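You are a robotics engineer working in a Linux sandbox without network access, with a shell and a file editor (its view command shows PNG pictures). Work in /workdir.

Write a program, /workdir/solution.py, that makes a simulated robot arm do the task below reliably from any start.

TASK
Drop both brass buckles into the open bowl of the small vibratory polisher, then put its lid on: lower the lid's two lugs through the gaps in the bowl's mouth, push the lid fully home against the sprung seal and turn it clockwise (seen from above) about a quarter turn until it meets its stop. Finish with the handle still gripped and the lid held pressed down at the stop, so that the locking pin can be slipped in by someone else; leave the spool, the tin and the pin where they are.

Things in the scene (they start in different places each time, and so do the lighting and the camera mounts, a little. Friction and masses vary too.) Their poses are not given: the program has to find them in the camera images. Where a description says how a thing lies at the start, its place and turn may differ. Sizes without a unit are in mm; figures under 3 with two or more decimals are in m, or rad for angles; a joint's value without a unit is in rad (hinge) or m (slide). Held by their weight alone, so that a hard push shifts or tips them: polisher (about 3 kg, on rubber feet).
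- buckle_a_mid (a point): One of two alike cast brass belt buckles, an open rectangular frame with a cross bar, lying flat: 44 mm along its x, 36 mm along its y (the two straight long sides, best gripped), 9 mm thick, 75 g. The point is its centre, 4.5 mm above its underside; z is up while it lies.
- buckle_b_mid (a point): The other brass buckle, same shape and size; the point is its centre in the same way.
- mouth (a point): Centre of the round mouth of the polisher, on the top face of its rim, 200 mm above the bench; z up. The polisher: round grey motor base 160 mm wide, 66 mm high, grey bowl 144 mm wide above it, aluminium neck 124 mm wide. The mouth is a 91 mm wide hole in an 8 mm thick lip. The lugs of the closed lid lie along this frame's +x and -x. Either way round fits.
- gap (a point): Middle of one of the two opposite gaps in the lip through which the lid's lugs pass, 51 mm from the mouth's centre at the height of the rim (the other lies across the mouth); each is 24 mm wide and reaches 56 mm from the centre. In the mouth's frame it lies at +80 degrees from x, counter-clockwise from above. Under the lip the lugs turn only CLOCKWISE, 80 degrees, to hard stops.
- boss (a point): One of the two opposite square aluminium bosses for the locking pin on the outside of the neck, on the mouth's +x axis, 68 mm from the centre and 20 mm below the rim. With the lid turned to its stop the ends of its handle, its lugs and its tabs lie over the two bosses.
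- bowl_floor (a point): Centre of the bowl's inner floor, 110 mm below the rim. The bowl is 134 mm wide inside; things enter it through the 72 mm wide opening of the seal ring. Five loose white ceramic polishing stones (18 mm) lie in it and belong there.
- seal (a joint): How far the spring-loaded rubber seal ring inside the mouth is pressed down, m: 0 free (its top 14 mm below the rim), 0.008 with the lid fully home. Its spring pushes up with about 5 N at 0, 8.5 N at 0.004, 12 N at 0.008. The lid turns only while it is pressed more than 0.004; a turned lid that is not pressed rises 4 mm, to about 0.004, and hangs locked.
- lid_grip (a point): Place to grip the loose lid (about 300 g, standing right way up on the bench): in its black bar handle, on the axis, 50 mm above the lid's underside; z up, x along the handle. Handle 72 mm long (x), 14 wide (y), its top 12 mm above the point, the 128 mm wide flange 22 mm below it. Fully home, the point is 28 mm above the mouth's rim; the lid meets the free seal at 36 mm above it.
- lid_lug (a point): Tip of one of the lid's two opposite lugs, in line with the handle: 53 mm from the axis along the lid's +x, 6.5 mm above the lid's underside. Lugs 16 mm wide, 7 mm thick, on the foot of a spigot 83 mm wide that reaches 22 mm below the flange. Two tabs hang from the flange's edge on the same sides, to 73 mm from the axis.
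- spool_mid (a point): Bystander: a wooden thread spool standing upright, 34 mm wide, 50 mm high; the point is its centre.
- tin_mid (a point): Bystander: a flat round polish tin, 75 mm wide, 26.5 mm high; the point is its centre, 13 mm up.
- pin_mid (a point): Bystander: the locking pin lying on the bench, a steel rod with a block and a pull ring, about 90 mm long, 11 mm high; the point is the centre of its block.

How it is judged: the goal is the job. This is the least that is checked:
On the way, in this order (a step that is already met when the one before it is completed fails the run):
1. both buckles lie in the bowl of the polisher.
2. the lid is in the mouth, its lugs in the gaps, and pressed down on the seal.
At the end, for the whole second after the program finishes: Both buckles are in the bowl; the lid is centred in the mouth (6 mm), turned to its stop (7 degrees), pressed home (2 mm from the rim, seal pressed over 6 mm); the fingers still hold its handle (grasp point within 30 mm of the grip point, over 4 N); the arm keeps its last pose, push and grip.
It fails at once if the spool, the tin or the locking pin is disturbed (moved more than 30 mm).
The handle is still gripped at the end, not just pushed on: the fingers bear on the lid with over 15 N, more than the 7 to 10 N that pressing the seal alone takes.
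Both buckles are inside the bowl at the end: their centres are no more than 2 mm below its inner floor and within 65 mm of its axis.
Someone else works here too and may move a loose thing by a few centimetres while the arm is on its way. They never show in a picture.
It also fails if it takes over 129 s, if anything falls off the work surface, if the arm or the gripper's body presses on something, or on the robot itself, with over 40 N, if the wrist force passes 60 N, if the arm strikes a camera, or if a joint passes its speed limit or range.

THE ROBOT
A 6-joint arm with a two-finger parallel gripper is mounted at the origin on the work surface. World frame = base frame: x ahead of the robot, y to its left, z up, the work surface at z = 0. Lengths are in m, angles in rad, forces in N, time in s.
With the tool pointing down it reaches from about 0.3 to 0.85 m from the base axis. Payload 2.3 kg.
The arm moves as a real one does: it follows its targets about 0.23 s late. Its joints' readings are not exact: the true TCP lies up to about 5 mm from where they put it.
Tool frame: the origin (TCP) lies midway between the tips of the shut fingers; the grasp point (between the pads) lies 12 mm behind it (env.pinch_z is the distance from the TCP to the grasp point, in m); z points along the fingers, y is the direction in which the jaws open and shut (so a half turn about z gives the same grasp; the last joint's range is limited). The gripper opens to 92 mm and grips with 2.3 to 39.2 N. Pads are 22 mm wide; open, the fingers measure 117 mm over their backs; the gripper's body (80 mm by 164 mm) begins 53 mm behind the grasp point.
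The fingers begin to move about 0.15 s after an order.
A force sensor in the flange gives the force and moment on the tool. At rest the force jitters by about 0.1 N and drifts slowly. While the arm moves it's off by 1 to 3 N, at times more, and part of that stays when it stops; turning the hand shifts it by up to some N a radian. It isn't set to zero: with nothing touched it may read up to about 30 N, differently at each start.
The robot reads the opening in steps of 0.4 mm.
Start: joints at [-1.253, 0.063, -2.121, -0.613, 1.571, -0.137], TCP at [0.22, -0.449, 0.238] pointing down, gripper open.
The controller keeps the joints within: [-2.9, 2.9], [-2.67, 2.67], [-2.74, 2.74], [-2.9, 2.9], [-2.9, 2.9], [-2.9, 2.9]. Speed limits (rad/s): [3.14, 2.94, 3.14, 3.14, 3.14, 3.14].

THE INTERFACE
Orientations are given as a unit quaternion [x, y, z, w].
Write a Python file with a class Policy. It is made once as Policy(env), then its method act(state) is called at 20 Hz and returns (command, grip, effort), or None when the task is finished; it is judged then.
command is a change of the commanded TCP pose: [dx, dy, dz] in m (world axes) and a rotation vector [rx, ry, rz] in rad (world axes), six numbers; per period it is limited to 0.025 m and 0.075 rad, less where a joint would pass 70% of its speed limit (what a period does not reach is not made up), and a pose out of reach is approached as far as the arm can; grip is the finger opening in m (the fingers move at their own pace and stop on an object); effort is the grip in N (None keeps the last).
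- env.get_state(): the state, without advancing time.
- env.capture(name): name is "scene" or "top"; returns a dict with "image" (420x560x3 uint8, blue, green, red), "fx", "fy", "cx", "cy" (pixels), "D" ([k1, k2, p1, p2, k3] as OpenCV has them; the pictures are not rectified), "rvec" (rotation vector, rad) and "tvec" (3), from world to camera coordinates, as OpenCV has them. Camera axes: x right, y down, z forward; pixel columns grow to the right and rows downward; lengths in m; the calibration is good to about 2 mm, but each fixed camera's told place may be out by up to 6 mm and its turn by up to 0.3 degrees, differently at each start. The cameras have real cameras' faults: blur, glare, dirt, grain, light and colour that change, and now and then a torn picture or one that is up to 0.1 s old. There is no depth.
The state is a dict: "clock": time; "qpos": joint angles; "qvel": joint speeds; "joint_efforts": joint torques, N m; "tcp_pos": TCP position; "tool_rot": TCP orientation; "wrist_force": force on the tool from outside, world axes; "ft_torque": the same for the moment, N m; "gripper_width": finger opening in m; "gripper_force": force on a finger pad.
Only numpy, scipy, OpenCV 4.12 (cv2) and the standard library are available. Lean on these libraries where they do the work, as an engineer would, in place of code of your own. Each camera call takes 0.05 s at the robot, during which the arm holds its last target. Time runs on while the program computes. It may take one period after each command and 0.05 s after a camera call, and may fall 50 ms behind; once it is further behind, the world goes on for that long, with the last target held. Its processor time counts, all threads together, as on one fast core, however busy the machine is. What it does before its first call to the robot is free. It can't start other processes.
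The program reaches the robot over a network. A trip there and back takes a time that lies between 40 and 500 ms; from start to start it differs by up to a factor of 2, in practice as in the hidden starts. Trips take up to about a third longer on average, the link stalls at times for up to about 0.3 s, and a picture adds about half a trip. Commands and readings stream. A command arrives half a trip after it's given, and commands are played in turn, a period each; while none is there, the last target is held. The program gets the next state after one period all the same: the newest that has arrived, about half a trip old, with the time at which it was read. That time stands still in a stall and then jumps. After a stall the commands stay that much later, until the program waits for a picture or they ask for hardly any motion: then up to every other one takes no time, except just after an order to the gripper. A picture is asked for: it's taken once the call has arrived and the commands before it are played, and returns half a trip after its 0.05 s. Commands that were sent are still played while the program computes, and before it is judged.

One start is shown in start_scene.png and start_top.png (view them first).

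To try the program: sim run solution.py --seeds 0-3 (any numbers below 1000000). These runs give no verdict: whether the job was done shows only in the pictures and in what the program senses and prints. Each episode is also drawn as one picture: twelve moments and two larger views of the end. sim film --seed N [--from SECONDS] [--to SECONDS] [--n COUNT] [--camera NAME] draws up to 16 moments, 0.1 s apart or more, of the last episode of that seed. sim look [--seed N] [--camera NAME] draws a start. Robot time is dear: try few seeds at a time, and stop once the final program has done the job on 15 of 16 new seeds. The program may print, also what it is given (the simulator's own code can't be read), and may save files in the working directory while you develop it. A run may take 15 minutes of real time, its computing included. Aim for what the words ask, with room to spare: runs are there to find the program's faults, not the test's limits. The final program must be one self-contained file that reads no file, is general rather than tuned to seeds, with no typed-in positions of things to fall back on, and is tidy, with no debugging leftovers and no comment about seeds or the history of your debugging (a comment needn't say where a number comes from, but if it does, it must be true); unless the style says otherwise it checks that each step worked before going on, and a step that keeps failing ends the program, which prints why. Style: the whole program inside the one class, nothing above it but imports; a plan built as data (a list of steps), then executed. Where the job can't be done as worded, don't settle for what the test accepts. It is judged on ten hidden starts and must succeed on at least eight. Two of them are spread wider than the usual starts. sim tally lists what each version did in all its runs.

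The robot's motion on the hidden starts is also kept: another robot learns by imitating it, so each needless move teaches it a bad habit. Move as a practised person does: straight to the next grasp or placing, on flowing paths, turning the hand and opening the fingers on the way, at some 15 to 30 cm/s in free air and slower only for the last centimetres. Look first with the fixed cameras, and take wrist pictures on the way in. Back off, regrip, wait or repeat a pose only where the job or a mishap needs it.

View /workdir/start_scene.png

View /workdir/start_top.png

```bash
cd /workdir; ls -la; sim --help; sim run --help; sim look --help; sim film --help; python3 -V; nproc
```

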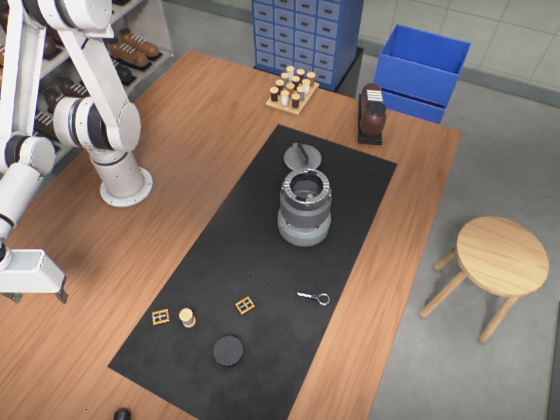

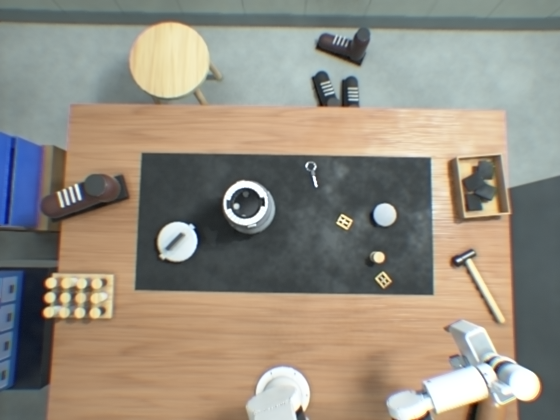

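```text
total 560
drwxr-xr-x  3 agent agent   4096 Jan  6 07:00 .
drwxr-xr-x 23 root  root    4096 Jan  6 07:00 ..
drwxr-xr-x  2 agent agent   4096 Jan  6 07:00 pics
-rw-r--r--  1 agent agent 310093 Jan  1  1970 start_scene.png
-rw-r--r--  1 agent agent 247887 Jan  1  1970 start_top.png
usage: sim [-h] {run,look,film,tally} ...

positional arguments:
  {run,look,film,tally}

options:
  -h, --help            show this help message and exit
usage: sim run [-h] [--seeds SEEDS] [--film] program

positional arguments:
  program

options:
  -h, --help     show this help message and exit
  --seeds SEEDS
  --film
usage: sim look [-h] [--seed SEED] [--camera CAMERA]

options:
  -h, --help       show this help message and exit
  --seed SEED
  --camera CAMERA
usage: sim film [-h] [--seed SEED] [--from START] [--to STOP] [--n N]
                [--camera CAMERA]

options:
  -h, --help       show this help message and exit
  --seed SEED
  --from START
  --to STOP
  --n N
  --camera CAMERA
Python 3.13.15
4
```

```bash
cd /workdir; mkdir -p data; cat > probe.py <<'E'
import numpy as np, pickle, time, os
class Policy:
    def __init__(s, env):
        s.env=env
        print([a for a in dir(env) if not a.startswith('_')], env.pinch_z)
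    def act(s, st):
        out=[]
        print(st)
        for i in range(3):
            for n in ('top','scene'):
                out.append((n,s.env.capture(n))); print(s.env.get_state()['clock'])
        k=len(os.listdir('data'))
        pickle.dump((st,out),open(f'data/p{k:02d}.pkl','wb'))
        for n,c in out[:2]: print(n,{a:b for a,b in c.items() if a!='image'})
        return None
E
time sim run probe.py --seeds 0-1; ls data pics; sim tally
```

```text
seed 0: ran (3.84 s)
  peaks (forces smoothed over 0.04 s; joint_speed as a share of its limit): {'wrist_N': 0.02, 'joint_speed': 0.0}
  printed:
    ['IKError', 'capture', 'get_state', 'pinch_z'] 0.0115
    {'clock': 0.0, 'qpos': array([-1.25300156,  0.06391755, -2.12153771, -0.61256341,  1.57080152,
           -0.13700395]), 'qvel': array([ 1.33946202e-03, -5.40267714e-04, -2.59893448e-03, -4.85201013e-04,
           -1.86272102e-03, -8.38838093e-05]), 'joint_efforts': array([ 2.23752124e-02, -1.55274948e+01,  1.37465180e+01, -3.73105019e+00,
           -8.87311726e-03,  1.19658437e-02]), 'tcp_pos': array([ 0.21948942, -0.44867222,  0.23766726]), 'tool_rot': array([ 8.48315954e-01, -5.29489324e-01, -8.03072723e-04, -6.72965086e-04]), 'wrist_force': array([  5.65542568,  10.41996592, -17.42475165]), 'ft_torque': array([ 0.33045321, -0.02710977,  0.09159006]), 'gripper_force': 0.0, 'gripper_width': 0.092004}
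    0.2667
    0.75
    1.1333
    1.575
    1.9917
    2.4083
    top {'fx': 383.55333333333334, 'fy': 383.55333333333334, 'cx': 279.5, 'cy': 209.5, 'D': array([-0.05,  0.06,  0.  ,  0.  ,  0.  ]), 'rvec': array([ 2.18287543, -2.15888447,  0.10472444]), 'tvec': array([-0.00481365,  0.57152052,  1.23833506])}
    scene {'fx': 405.2241666666667, 'fy': 405.0491666666667, 'cx': 279.6808333333333, 'cy': 214.36499999999998, 'D': array([-7.390e-03, -5.318e-02, -5.800e-04,  2.000e-05,  3.621e-02]), 'rvec': array([ 2.46686372,  0.63425492, -0.19456907]), 'tvec': array([-0.48295755, -0.14552855,  1.37948674])}
seed 1: ran (3.63 s)
  peaks (forces smoothed over 0.04 s; joint_speed as a share of its limit): {'wrist_N': 0.02, 'joint_speed': 0.0}
  printed:
    ['IKError', 'capture', 'get_state', 'pinch_z'] 0.0115
    {'clock': 0.0, 'qpos': array([-1.25299967,  0.06391928, -2.12154035, -0.61256529,  1.57080205,
           -0.13699894]), 'qvel': array([-0.00026799,  0.00059287, -0.00225609,  0.00038549,  0.00261031,
            0.00194435]), 'joint_efforts': array([  0.02887943, -15.5668258 ,  13.76136288,  -3.72659591,
             0.02427092,   0.0278994 ]), 'tcp_pos': array([ 0.21949015, -0.44867108,  0.23766555]), 'tool_rot': array([ 8.48315128e-01, -5.29490646e-01, -8.03860972e-04, -6.73966037e-04]), 'wrist_force': array([  1.42744741, -10.25433191,  -4.50185997]), 'ft_torque': array([ 0.02808409,  0.00847142, -0.00220254]), 'gripper_force': 0.0, 'gripper_width': 0.092004}
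    0.2583
    0.675
    1.05
    1.4583
    1.8333
    2.225
    top {'fx': 383.55333333333334, 'fy': 383.55333333333334, 'cx': 279.5, 'cy': 209.5, 'D': array([-0.05,  0.06,  0.  ,  0.  ,  0.  ]), 'rvec': array([ 2.19821514, -2.16425692,  0.13694543]), 'tvec': array([-0.01859447,  0.57313613,  1.21852423])}
    scene {'fx': 405.2241666666667, 'fy': 405.0491666666667, 'cx': 279.6808333333333, 'cy': 214.36499999999998, 'D': array([-7.390e-03, -5.318e-02, -5.800e-04,  2.000e-05,  3.621e-02]), 'rvec': array([ 2.51795982,  0.56436125, -0.17904774]), 'tvec': array([-0.51667068, -0.1428984 ,  1.34950259])}
2 run
data:
p00.pkl
p01.pkl

pics:
version 1, probe.py: 2 runs, on seeds 0-1; peak wrist force 0 N, highest fall 0 mm
The program as it stands hasn't run.

real	0m18.352s
user	0m0.025s
sys	0m0.016s
```

```bash
cd /workdir; sim look --seed 2; sim look --seed 3 --camera top; ls pics; python3 -c "
import cv2;print(cv2.__version__)
import matplotlib" ; sed -i '/print/d;s/; print.*//' probe.py; cat probe.py
```

```text
picture: /workdir/pics/look_1.png
picture: /workdir/pics/look_2.png
look_1.png
look_2.png
4.12.0
import numpy as np, pickle, time, os
class Policy:
    def __init__(s, env):
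        s.env=env
    def act(s, st):
        out=[]
        for i in range(3):
            for n in ('top','scene'):
        k=len(os.listdir('data'))
        pickle.dump((st,out),open(f'data/p{k:02d}.pkl','wb'))
        return None
Traceback (most recent call last):
  File "<string>", line 3, in <module>
    import matplotlib
ModuleNotFoundError: No module named 'matplotlib'
```

```bash
cd /workdir; cat > probe.py <<'E'
import numpy as np, pickle, time, os
class Policy:
    def __init__(s, env):
        s.env=env
    def act(s, st):
        out=[]
        for i in range(2):
            for n in ('top','scene'):
                out.append((n,s.env.capture(n)))
        k=len(os.listdir('data'))
        pickle.dump((st,out),open(f'data/p{k:02d}.pkl','wb'))
        return None
E
sim run probe.py --seeds 2-11 | grep ran; cat > mont.py <<'E'
import pickle,cv2,numpy as np,glob
fs=sorted(glob.glob('data/p*.pkl'))
for j,n in enumerate(('top','scene')):
    ims=[pickle.load(open(f,'rb'))[1][j][1]['image'] for f in fs[:12]]
    cv2.imwrite(f'pics/m_{n}.png',np.vstack([np.hstack(ims[i:i+3]) for i in range(0,12,3)]))
E
python3 mont.py
```

View /workdir/pics/m_top.png

View /workdir/pics/m_scene.png

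View /workdir/pics/look_1.png

```text
seed 2: ran (2.81 s)
seed 3: ran (2.78 s)
seed 4: ran (2.81 s)
seed 5: ran (3.14 s)
seed 6: ran (3.18 s)
seed 7: ran (3.63 s)
seed 8: ran (3.15 s, 0.1 s of it while the program computed)
seed 9: ran (3.3 s)
seed 10: ran (2.79 s)
seed 11: ran (3.73 s)
```

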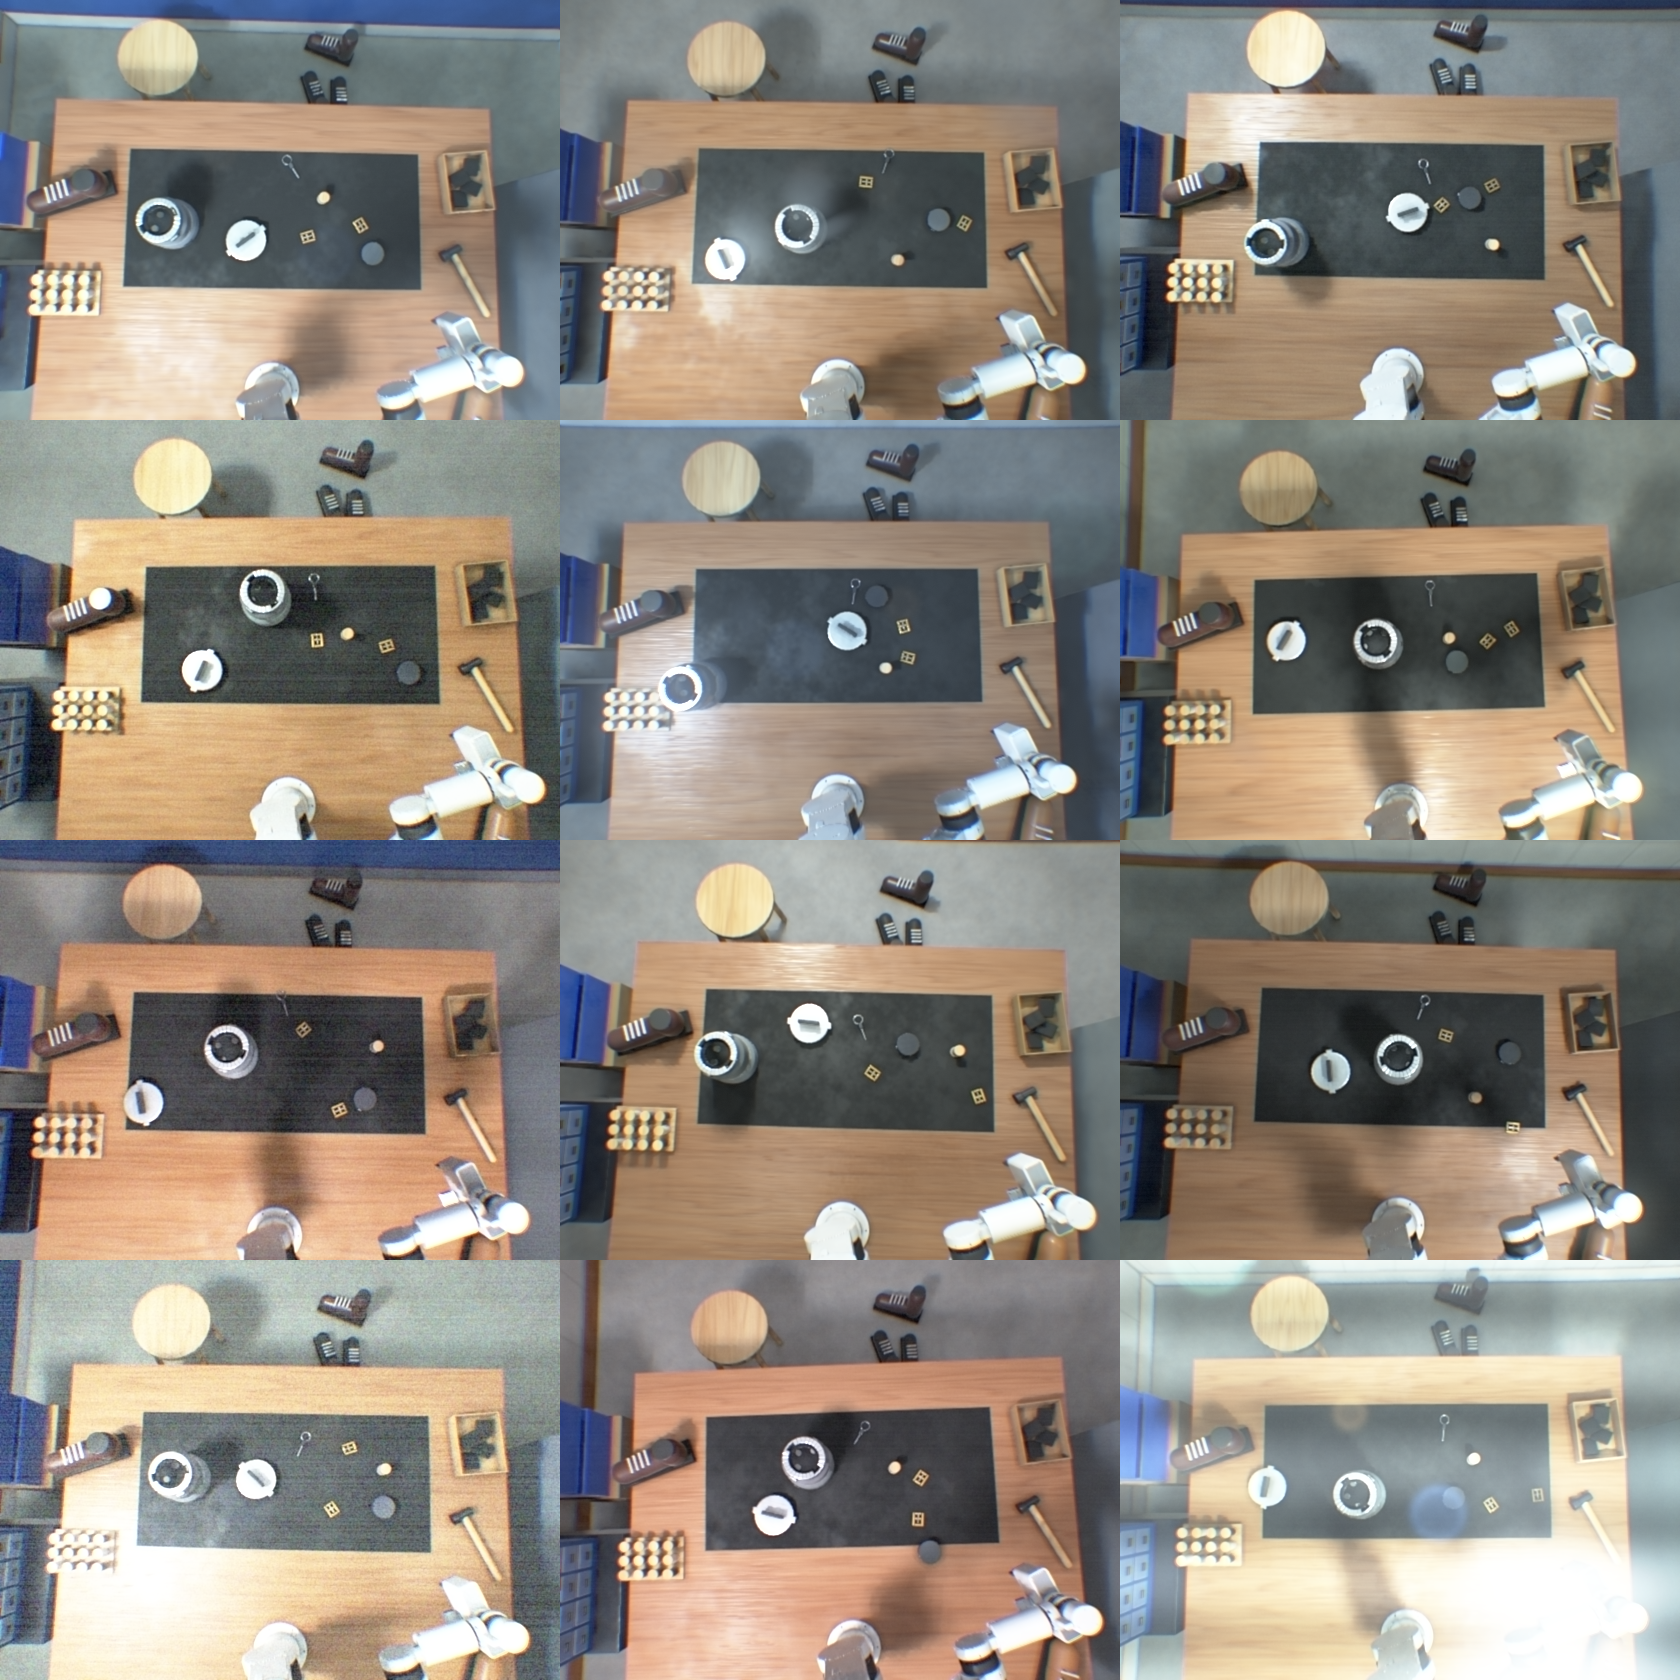

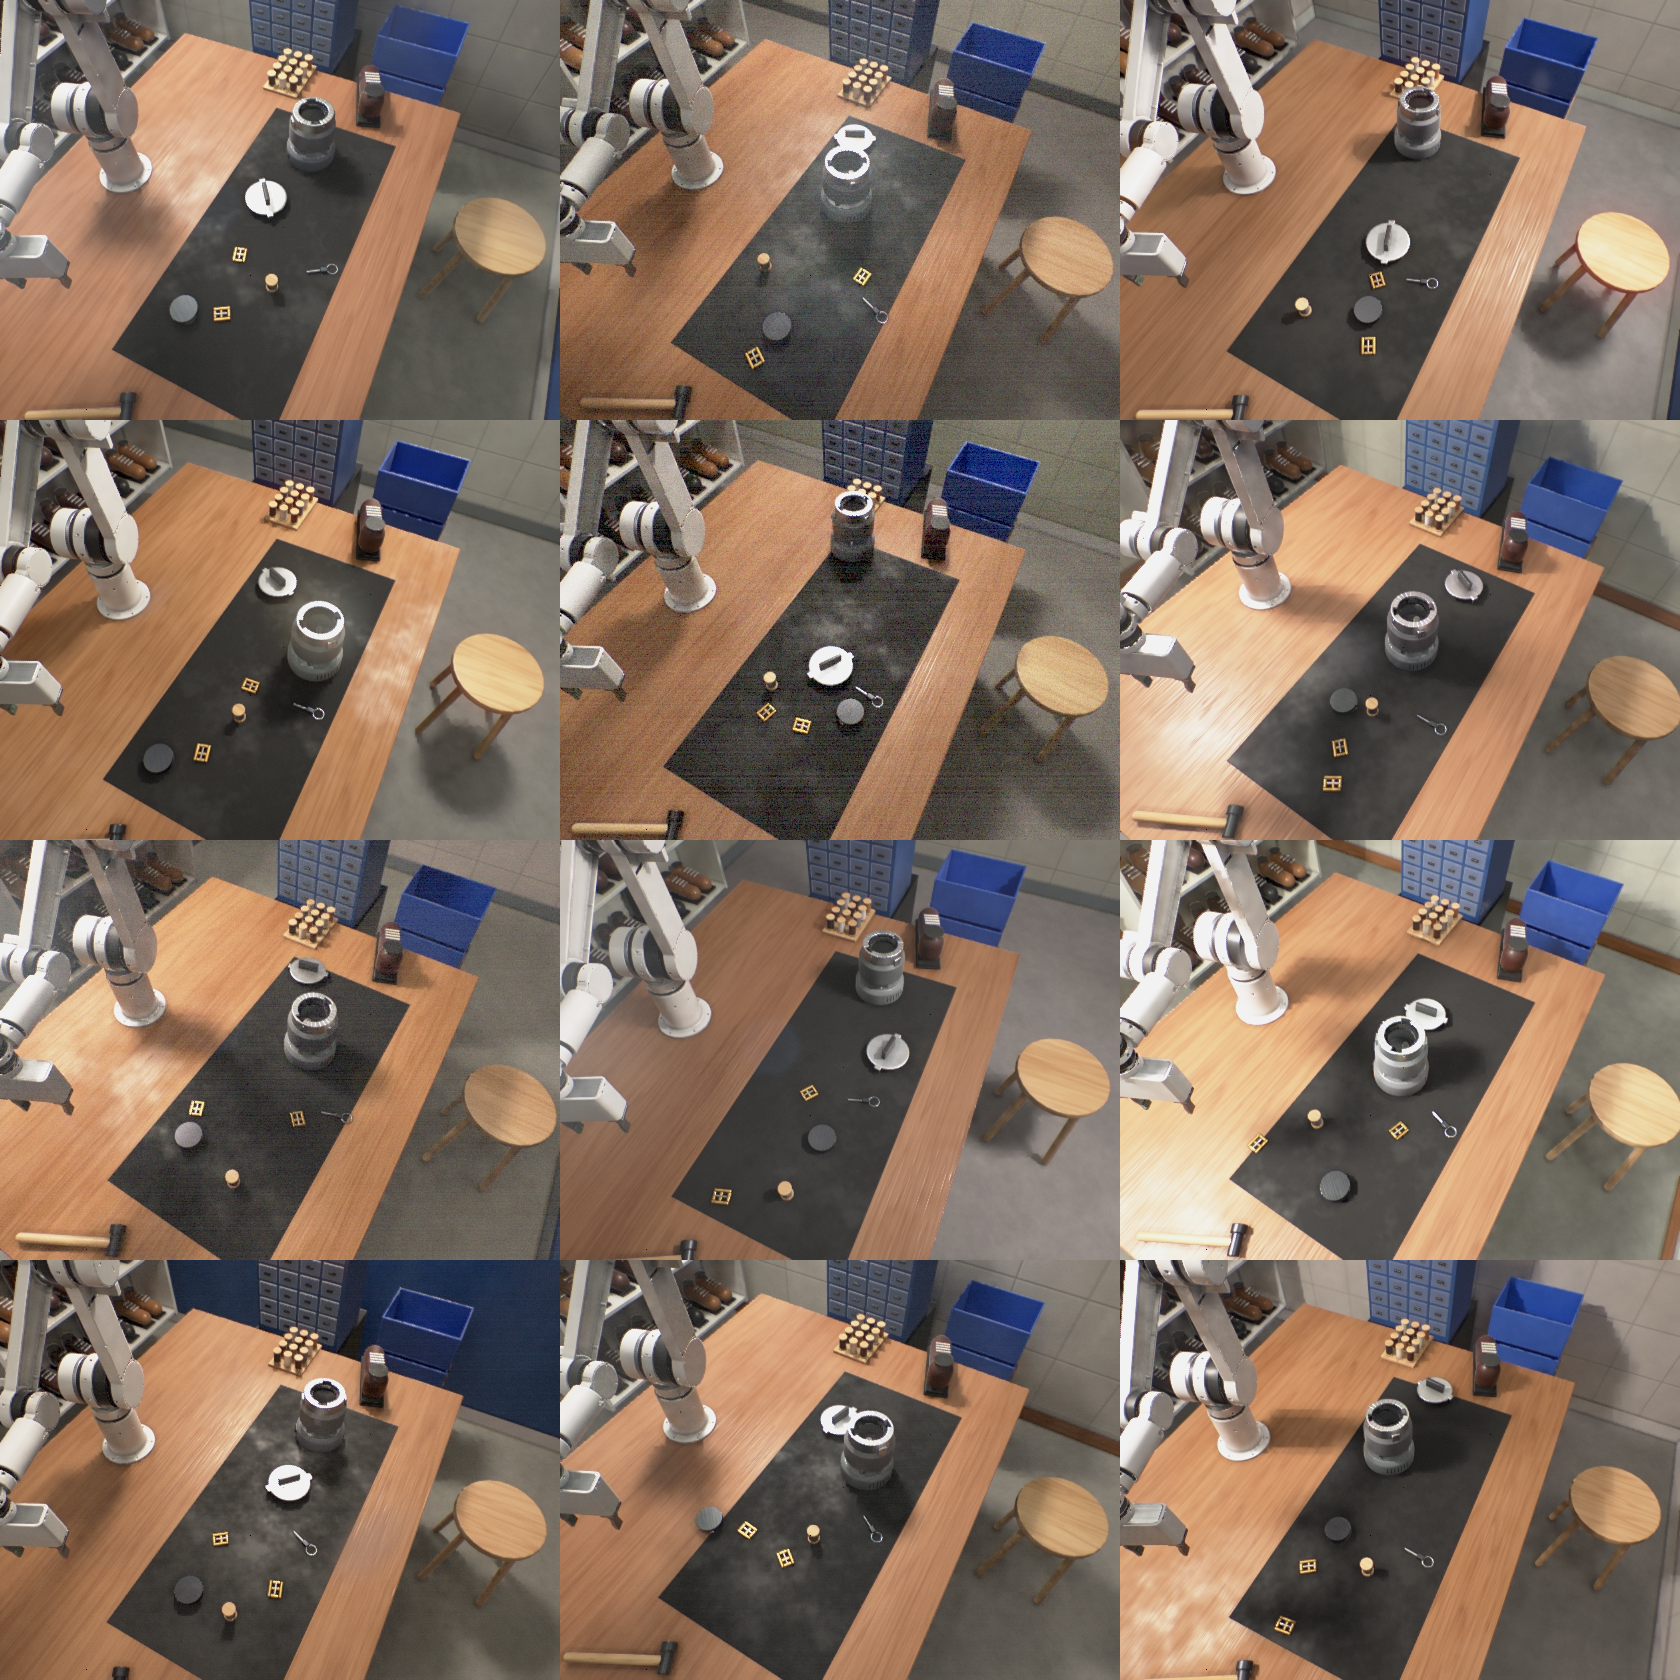

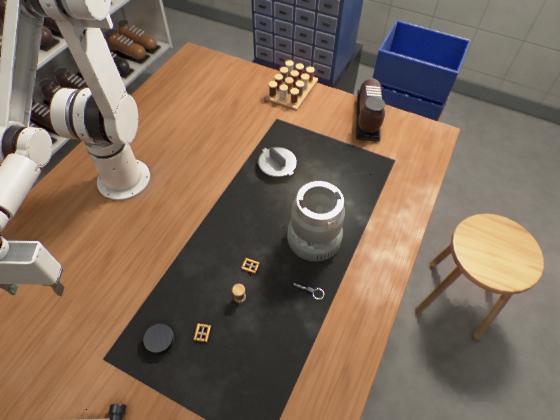

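```bash
cd /workdir; cat > ut.py <<'E'
import pickle,cv2,numpy as np,glob
def proj(c,P):
    P=np.asarray(P,float); R=cv2.Rodrigues(c['rvec'])[0]; q=P@R.T+c['tvec']
    x,y=q[...,0]/q[...,2],q[...,1]/q[...,2]; r=x*x+y*y; k1,k2,p1,p2,k3=c['D']
    f=1+r*(k1+r*(k2+r*k3))
    return np.stack([c['fx']*(x*f+2*p1*x*y+p2*(r+2*x*x))+c['cx'],c['fy']*(y*f+p1*(r+2*y*y)+2*p2*x*y)+c['cy']],-1)
def ortho(c,x0,x1,y0,y1,z,res):
    X,Y=np.meshgrid(np.arange(x1,x0,-res),np.arange(y1,y0,-res),indexing='ij')
    uv=proj(c,np.stack([X,Y,X*0+z],-1)).astype('f4')
    return cv2.remap(c['image'],uv[...,0],uv[...,1],cv2.INTER_CUBIC)
def back(c,uv,z):
    K=np.array([[c['fx'],0,c['cx']],[0,c['fy'],c['cy']],[0,0,1]])
    n=cv2.undistortPoints(np.array([[uv]],float),K,c['D'])[0,0]
    R=cv2.Rodrigues(c['rvec'])[0]; o=-R.T@c['tvec']; d=R.T@np.r_[n,1]
    return o+d*(z-o[2])/d[2]
def load(i): return pickle.load(open(f'data/p{i:02d}.pkl','rb'))[1]
E
cat > v.py <<'E'
from ut import *
pol=[(163,218),(238,226),(147,241),(262,171),(121,267),(256,222),(226,207),(153,212),(277,217),(170,213),(245,200),(237,232)]
lid=[(246,240),(165,258),(288,213),(202,248),(287,211),(166,219),(143,261),(249,183),(210,229),(256,218),(215,254),(147,227)]
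buc=[(307,237),(306,182),(322,205),(317,220),(343,206),(368,221),(303,189),(312,232),(393,287),(332,249),(358,258),(418,235)]
for nm,L,z,h,res in(('pol',pol,.2,.09,.0006),('lid',lid,.04,.09,.0006),('buc',buc,.009,.045,.0003)):
  t=[]
  for i in range(12):
    o=load(i); p=back(o[0][1],L[i],z)
    if nm=='pol': print([(-cv2.Rodrigues(o[j][1]['rvec'])[0].T@o[j][1]['tvec']).round(3) for j in (0,1)])
    print(nm,p.round(3))
    t.append(np.hstack([ortho(o[j][1],p[0]-h,p[0]+h,p[1]-h,p[1]+h,z,res)[:300,:300] for j in (0,1)]))
  cv2.imwrite(f'pics/{nm}.png',np.vstack([np.hstack(t[i:i+3]) for i in range(0,12,3)]))
E
python3 v.py
```

View /workdir/pics/pol.png

View /workdir/pics/lid.png

View /workdir/pics/buc.png

```text
[array([0.448, 0.02 , 1.27 ]), array([ 0.841, -0.542,  1.053])]
pol [0.527 0.319 0.2  ]
[array([ 4.480e-01, -1.000e-03,  1.288e+00]), array([ 0.857, -0.562,  1.052])]
pol [0.506 0.119 0.2  ]
[array([ 0.474, -0.012,  1.304]), array([ 0.846, -0.536,  1.047])]
pol [0.441 0.376 0.2  ]
[array([ 0.445, -0.009,  1.271]), array([ 0.829, -0.536,  1.047])]
pol [0.656 0.075 0.2  ]
[array([ 4.520e-01, -1.000e-03,  1.301e+00]), array([ 0.869, -0.541,  1.049])]
pol [0.386 0.446 0.2  ]
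[array([ 0.464, -0.009,  1.294]), array([ 0.87 , -0.546,  1.042])]
pol [0.536 0.059 0.2  ]
[array([0.443, 0.004, 1.268]), array([ 0.859, -0.534,  1.057])]
pol [0.571 0.143 0.2  ]
[array([ 4.330e-01, -1.000e-03,  1.278e+00]), array([ 0.832, -0.556,  1.027])]
pol [0.538 0.378 0.2  ]
[array([0.448, 0.014, 1.304]), array([ 0.856, -0.523,  1.046])]
pol [0.532 0.011 0.2  ]
[array([ 0.462, -0.006,  1.287]), array([ 0.828, -0.542,  1.056])]
pol [0.556 0.328 0.2  ]
[array([ 0.444, -0.008,  1.291]), array([ 0.868, -0.549,  1.03 ])]
pol [0.586 0.124 0.2  ]
[array([4.590e-01, 1.000e-03, 1.304e+00]), array([ 0.839, -0.547,  1.06 ])]
pol [0.467 0.141 0.2  ]
lid [0.473 0.096 0.04 ]
lid [0.408 0.371 0.04 ]
lid [ 0.535 -0.033  0.04 ]
lid [0.437 0.279 0.04 ]
lid [ 0.557 -0.034  0.04 ]
lid [0.564 0.366 0.04 ]
lid [0.412 0.422 0.04 ]
lid [0.658 0.123 0.04 ]
lid [0.499 0.23  0.04 ]
lid [0.558 0.093 0.04 ]
lid [0.432 0.246 0.04 ]
lid [0.486 0.462 0.04 ]
buc [ 0.486 -0.102  0.009]
buc [ 0.668 -0.087  0.009]
buc [ 0.566 -0.148  0.009]
buc [ 0.53  -0.093  0.009]
buc [ 0.576 -0.225  0.009]
buc [ 0.542 -0.305  0.009]
buc [ 0.66  -0.087  0.009]
buc [ 0.506 -0.089  0.009]
buc [ 0.319 -0.384  0.009]
buc [ 0.461 -0.159  0.009]
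buc [ 0.405 -0.223  0.009]
buc [ 0.457 -0.445  0.009]
```

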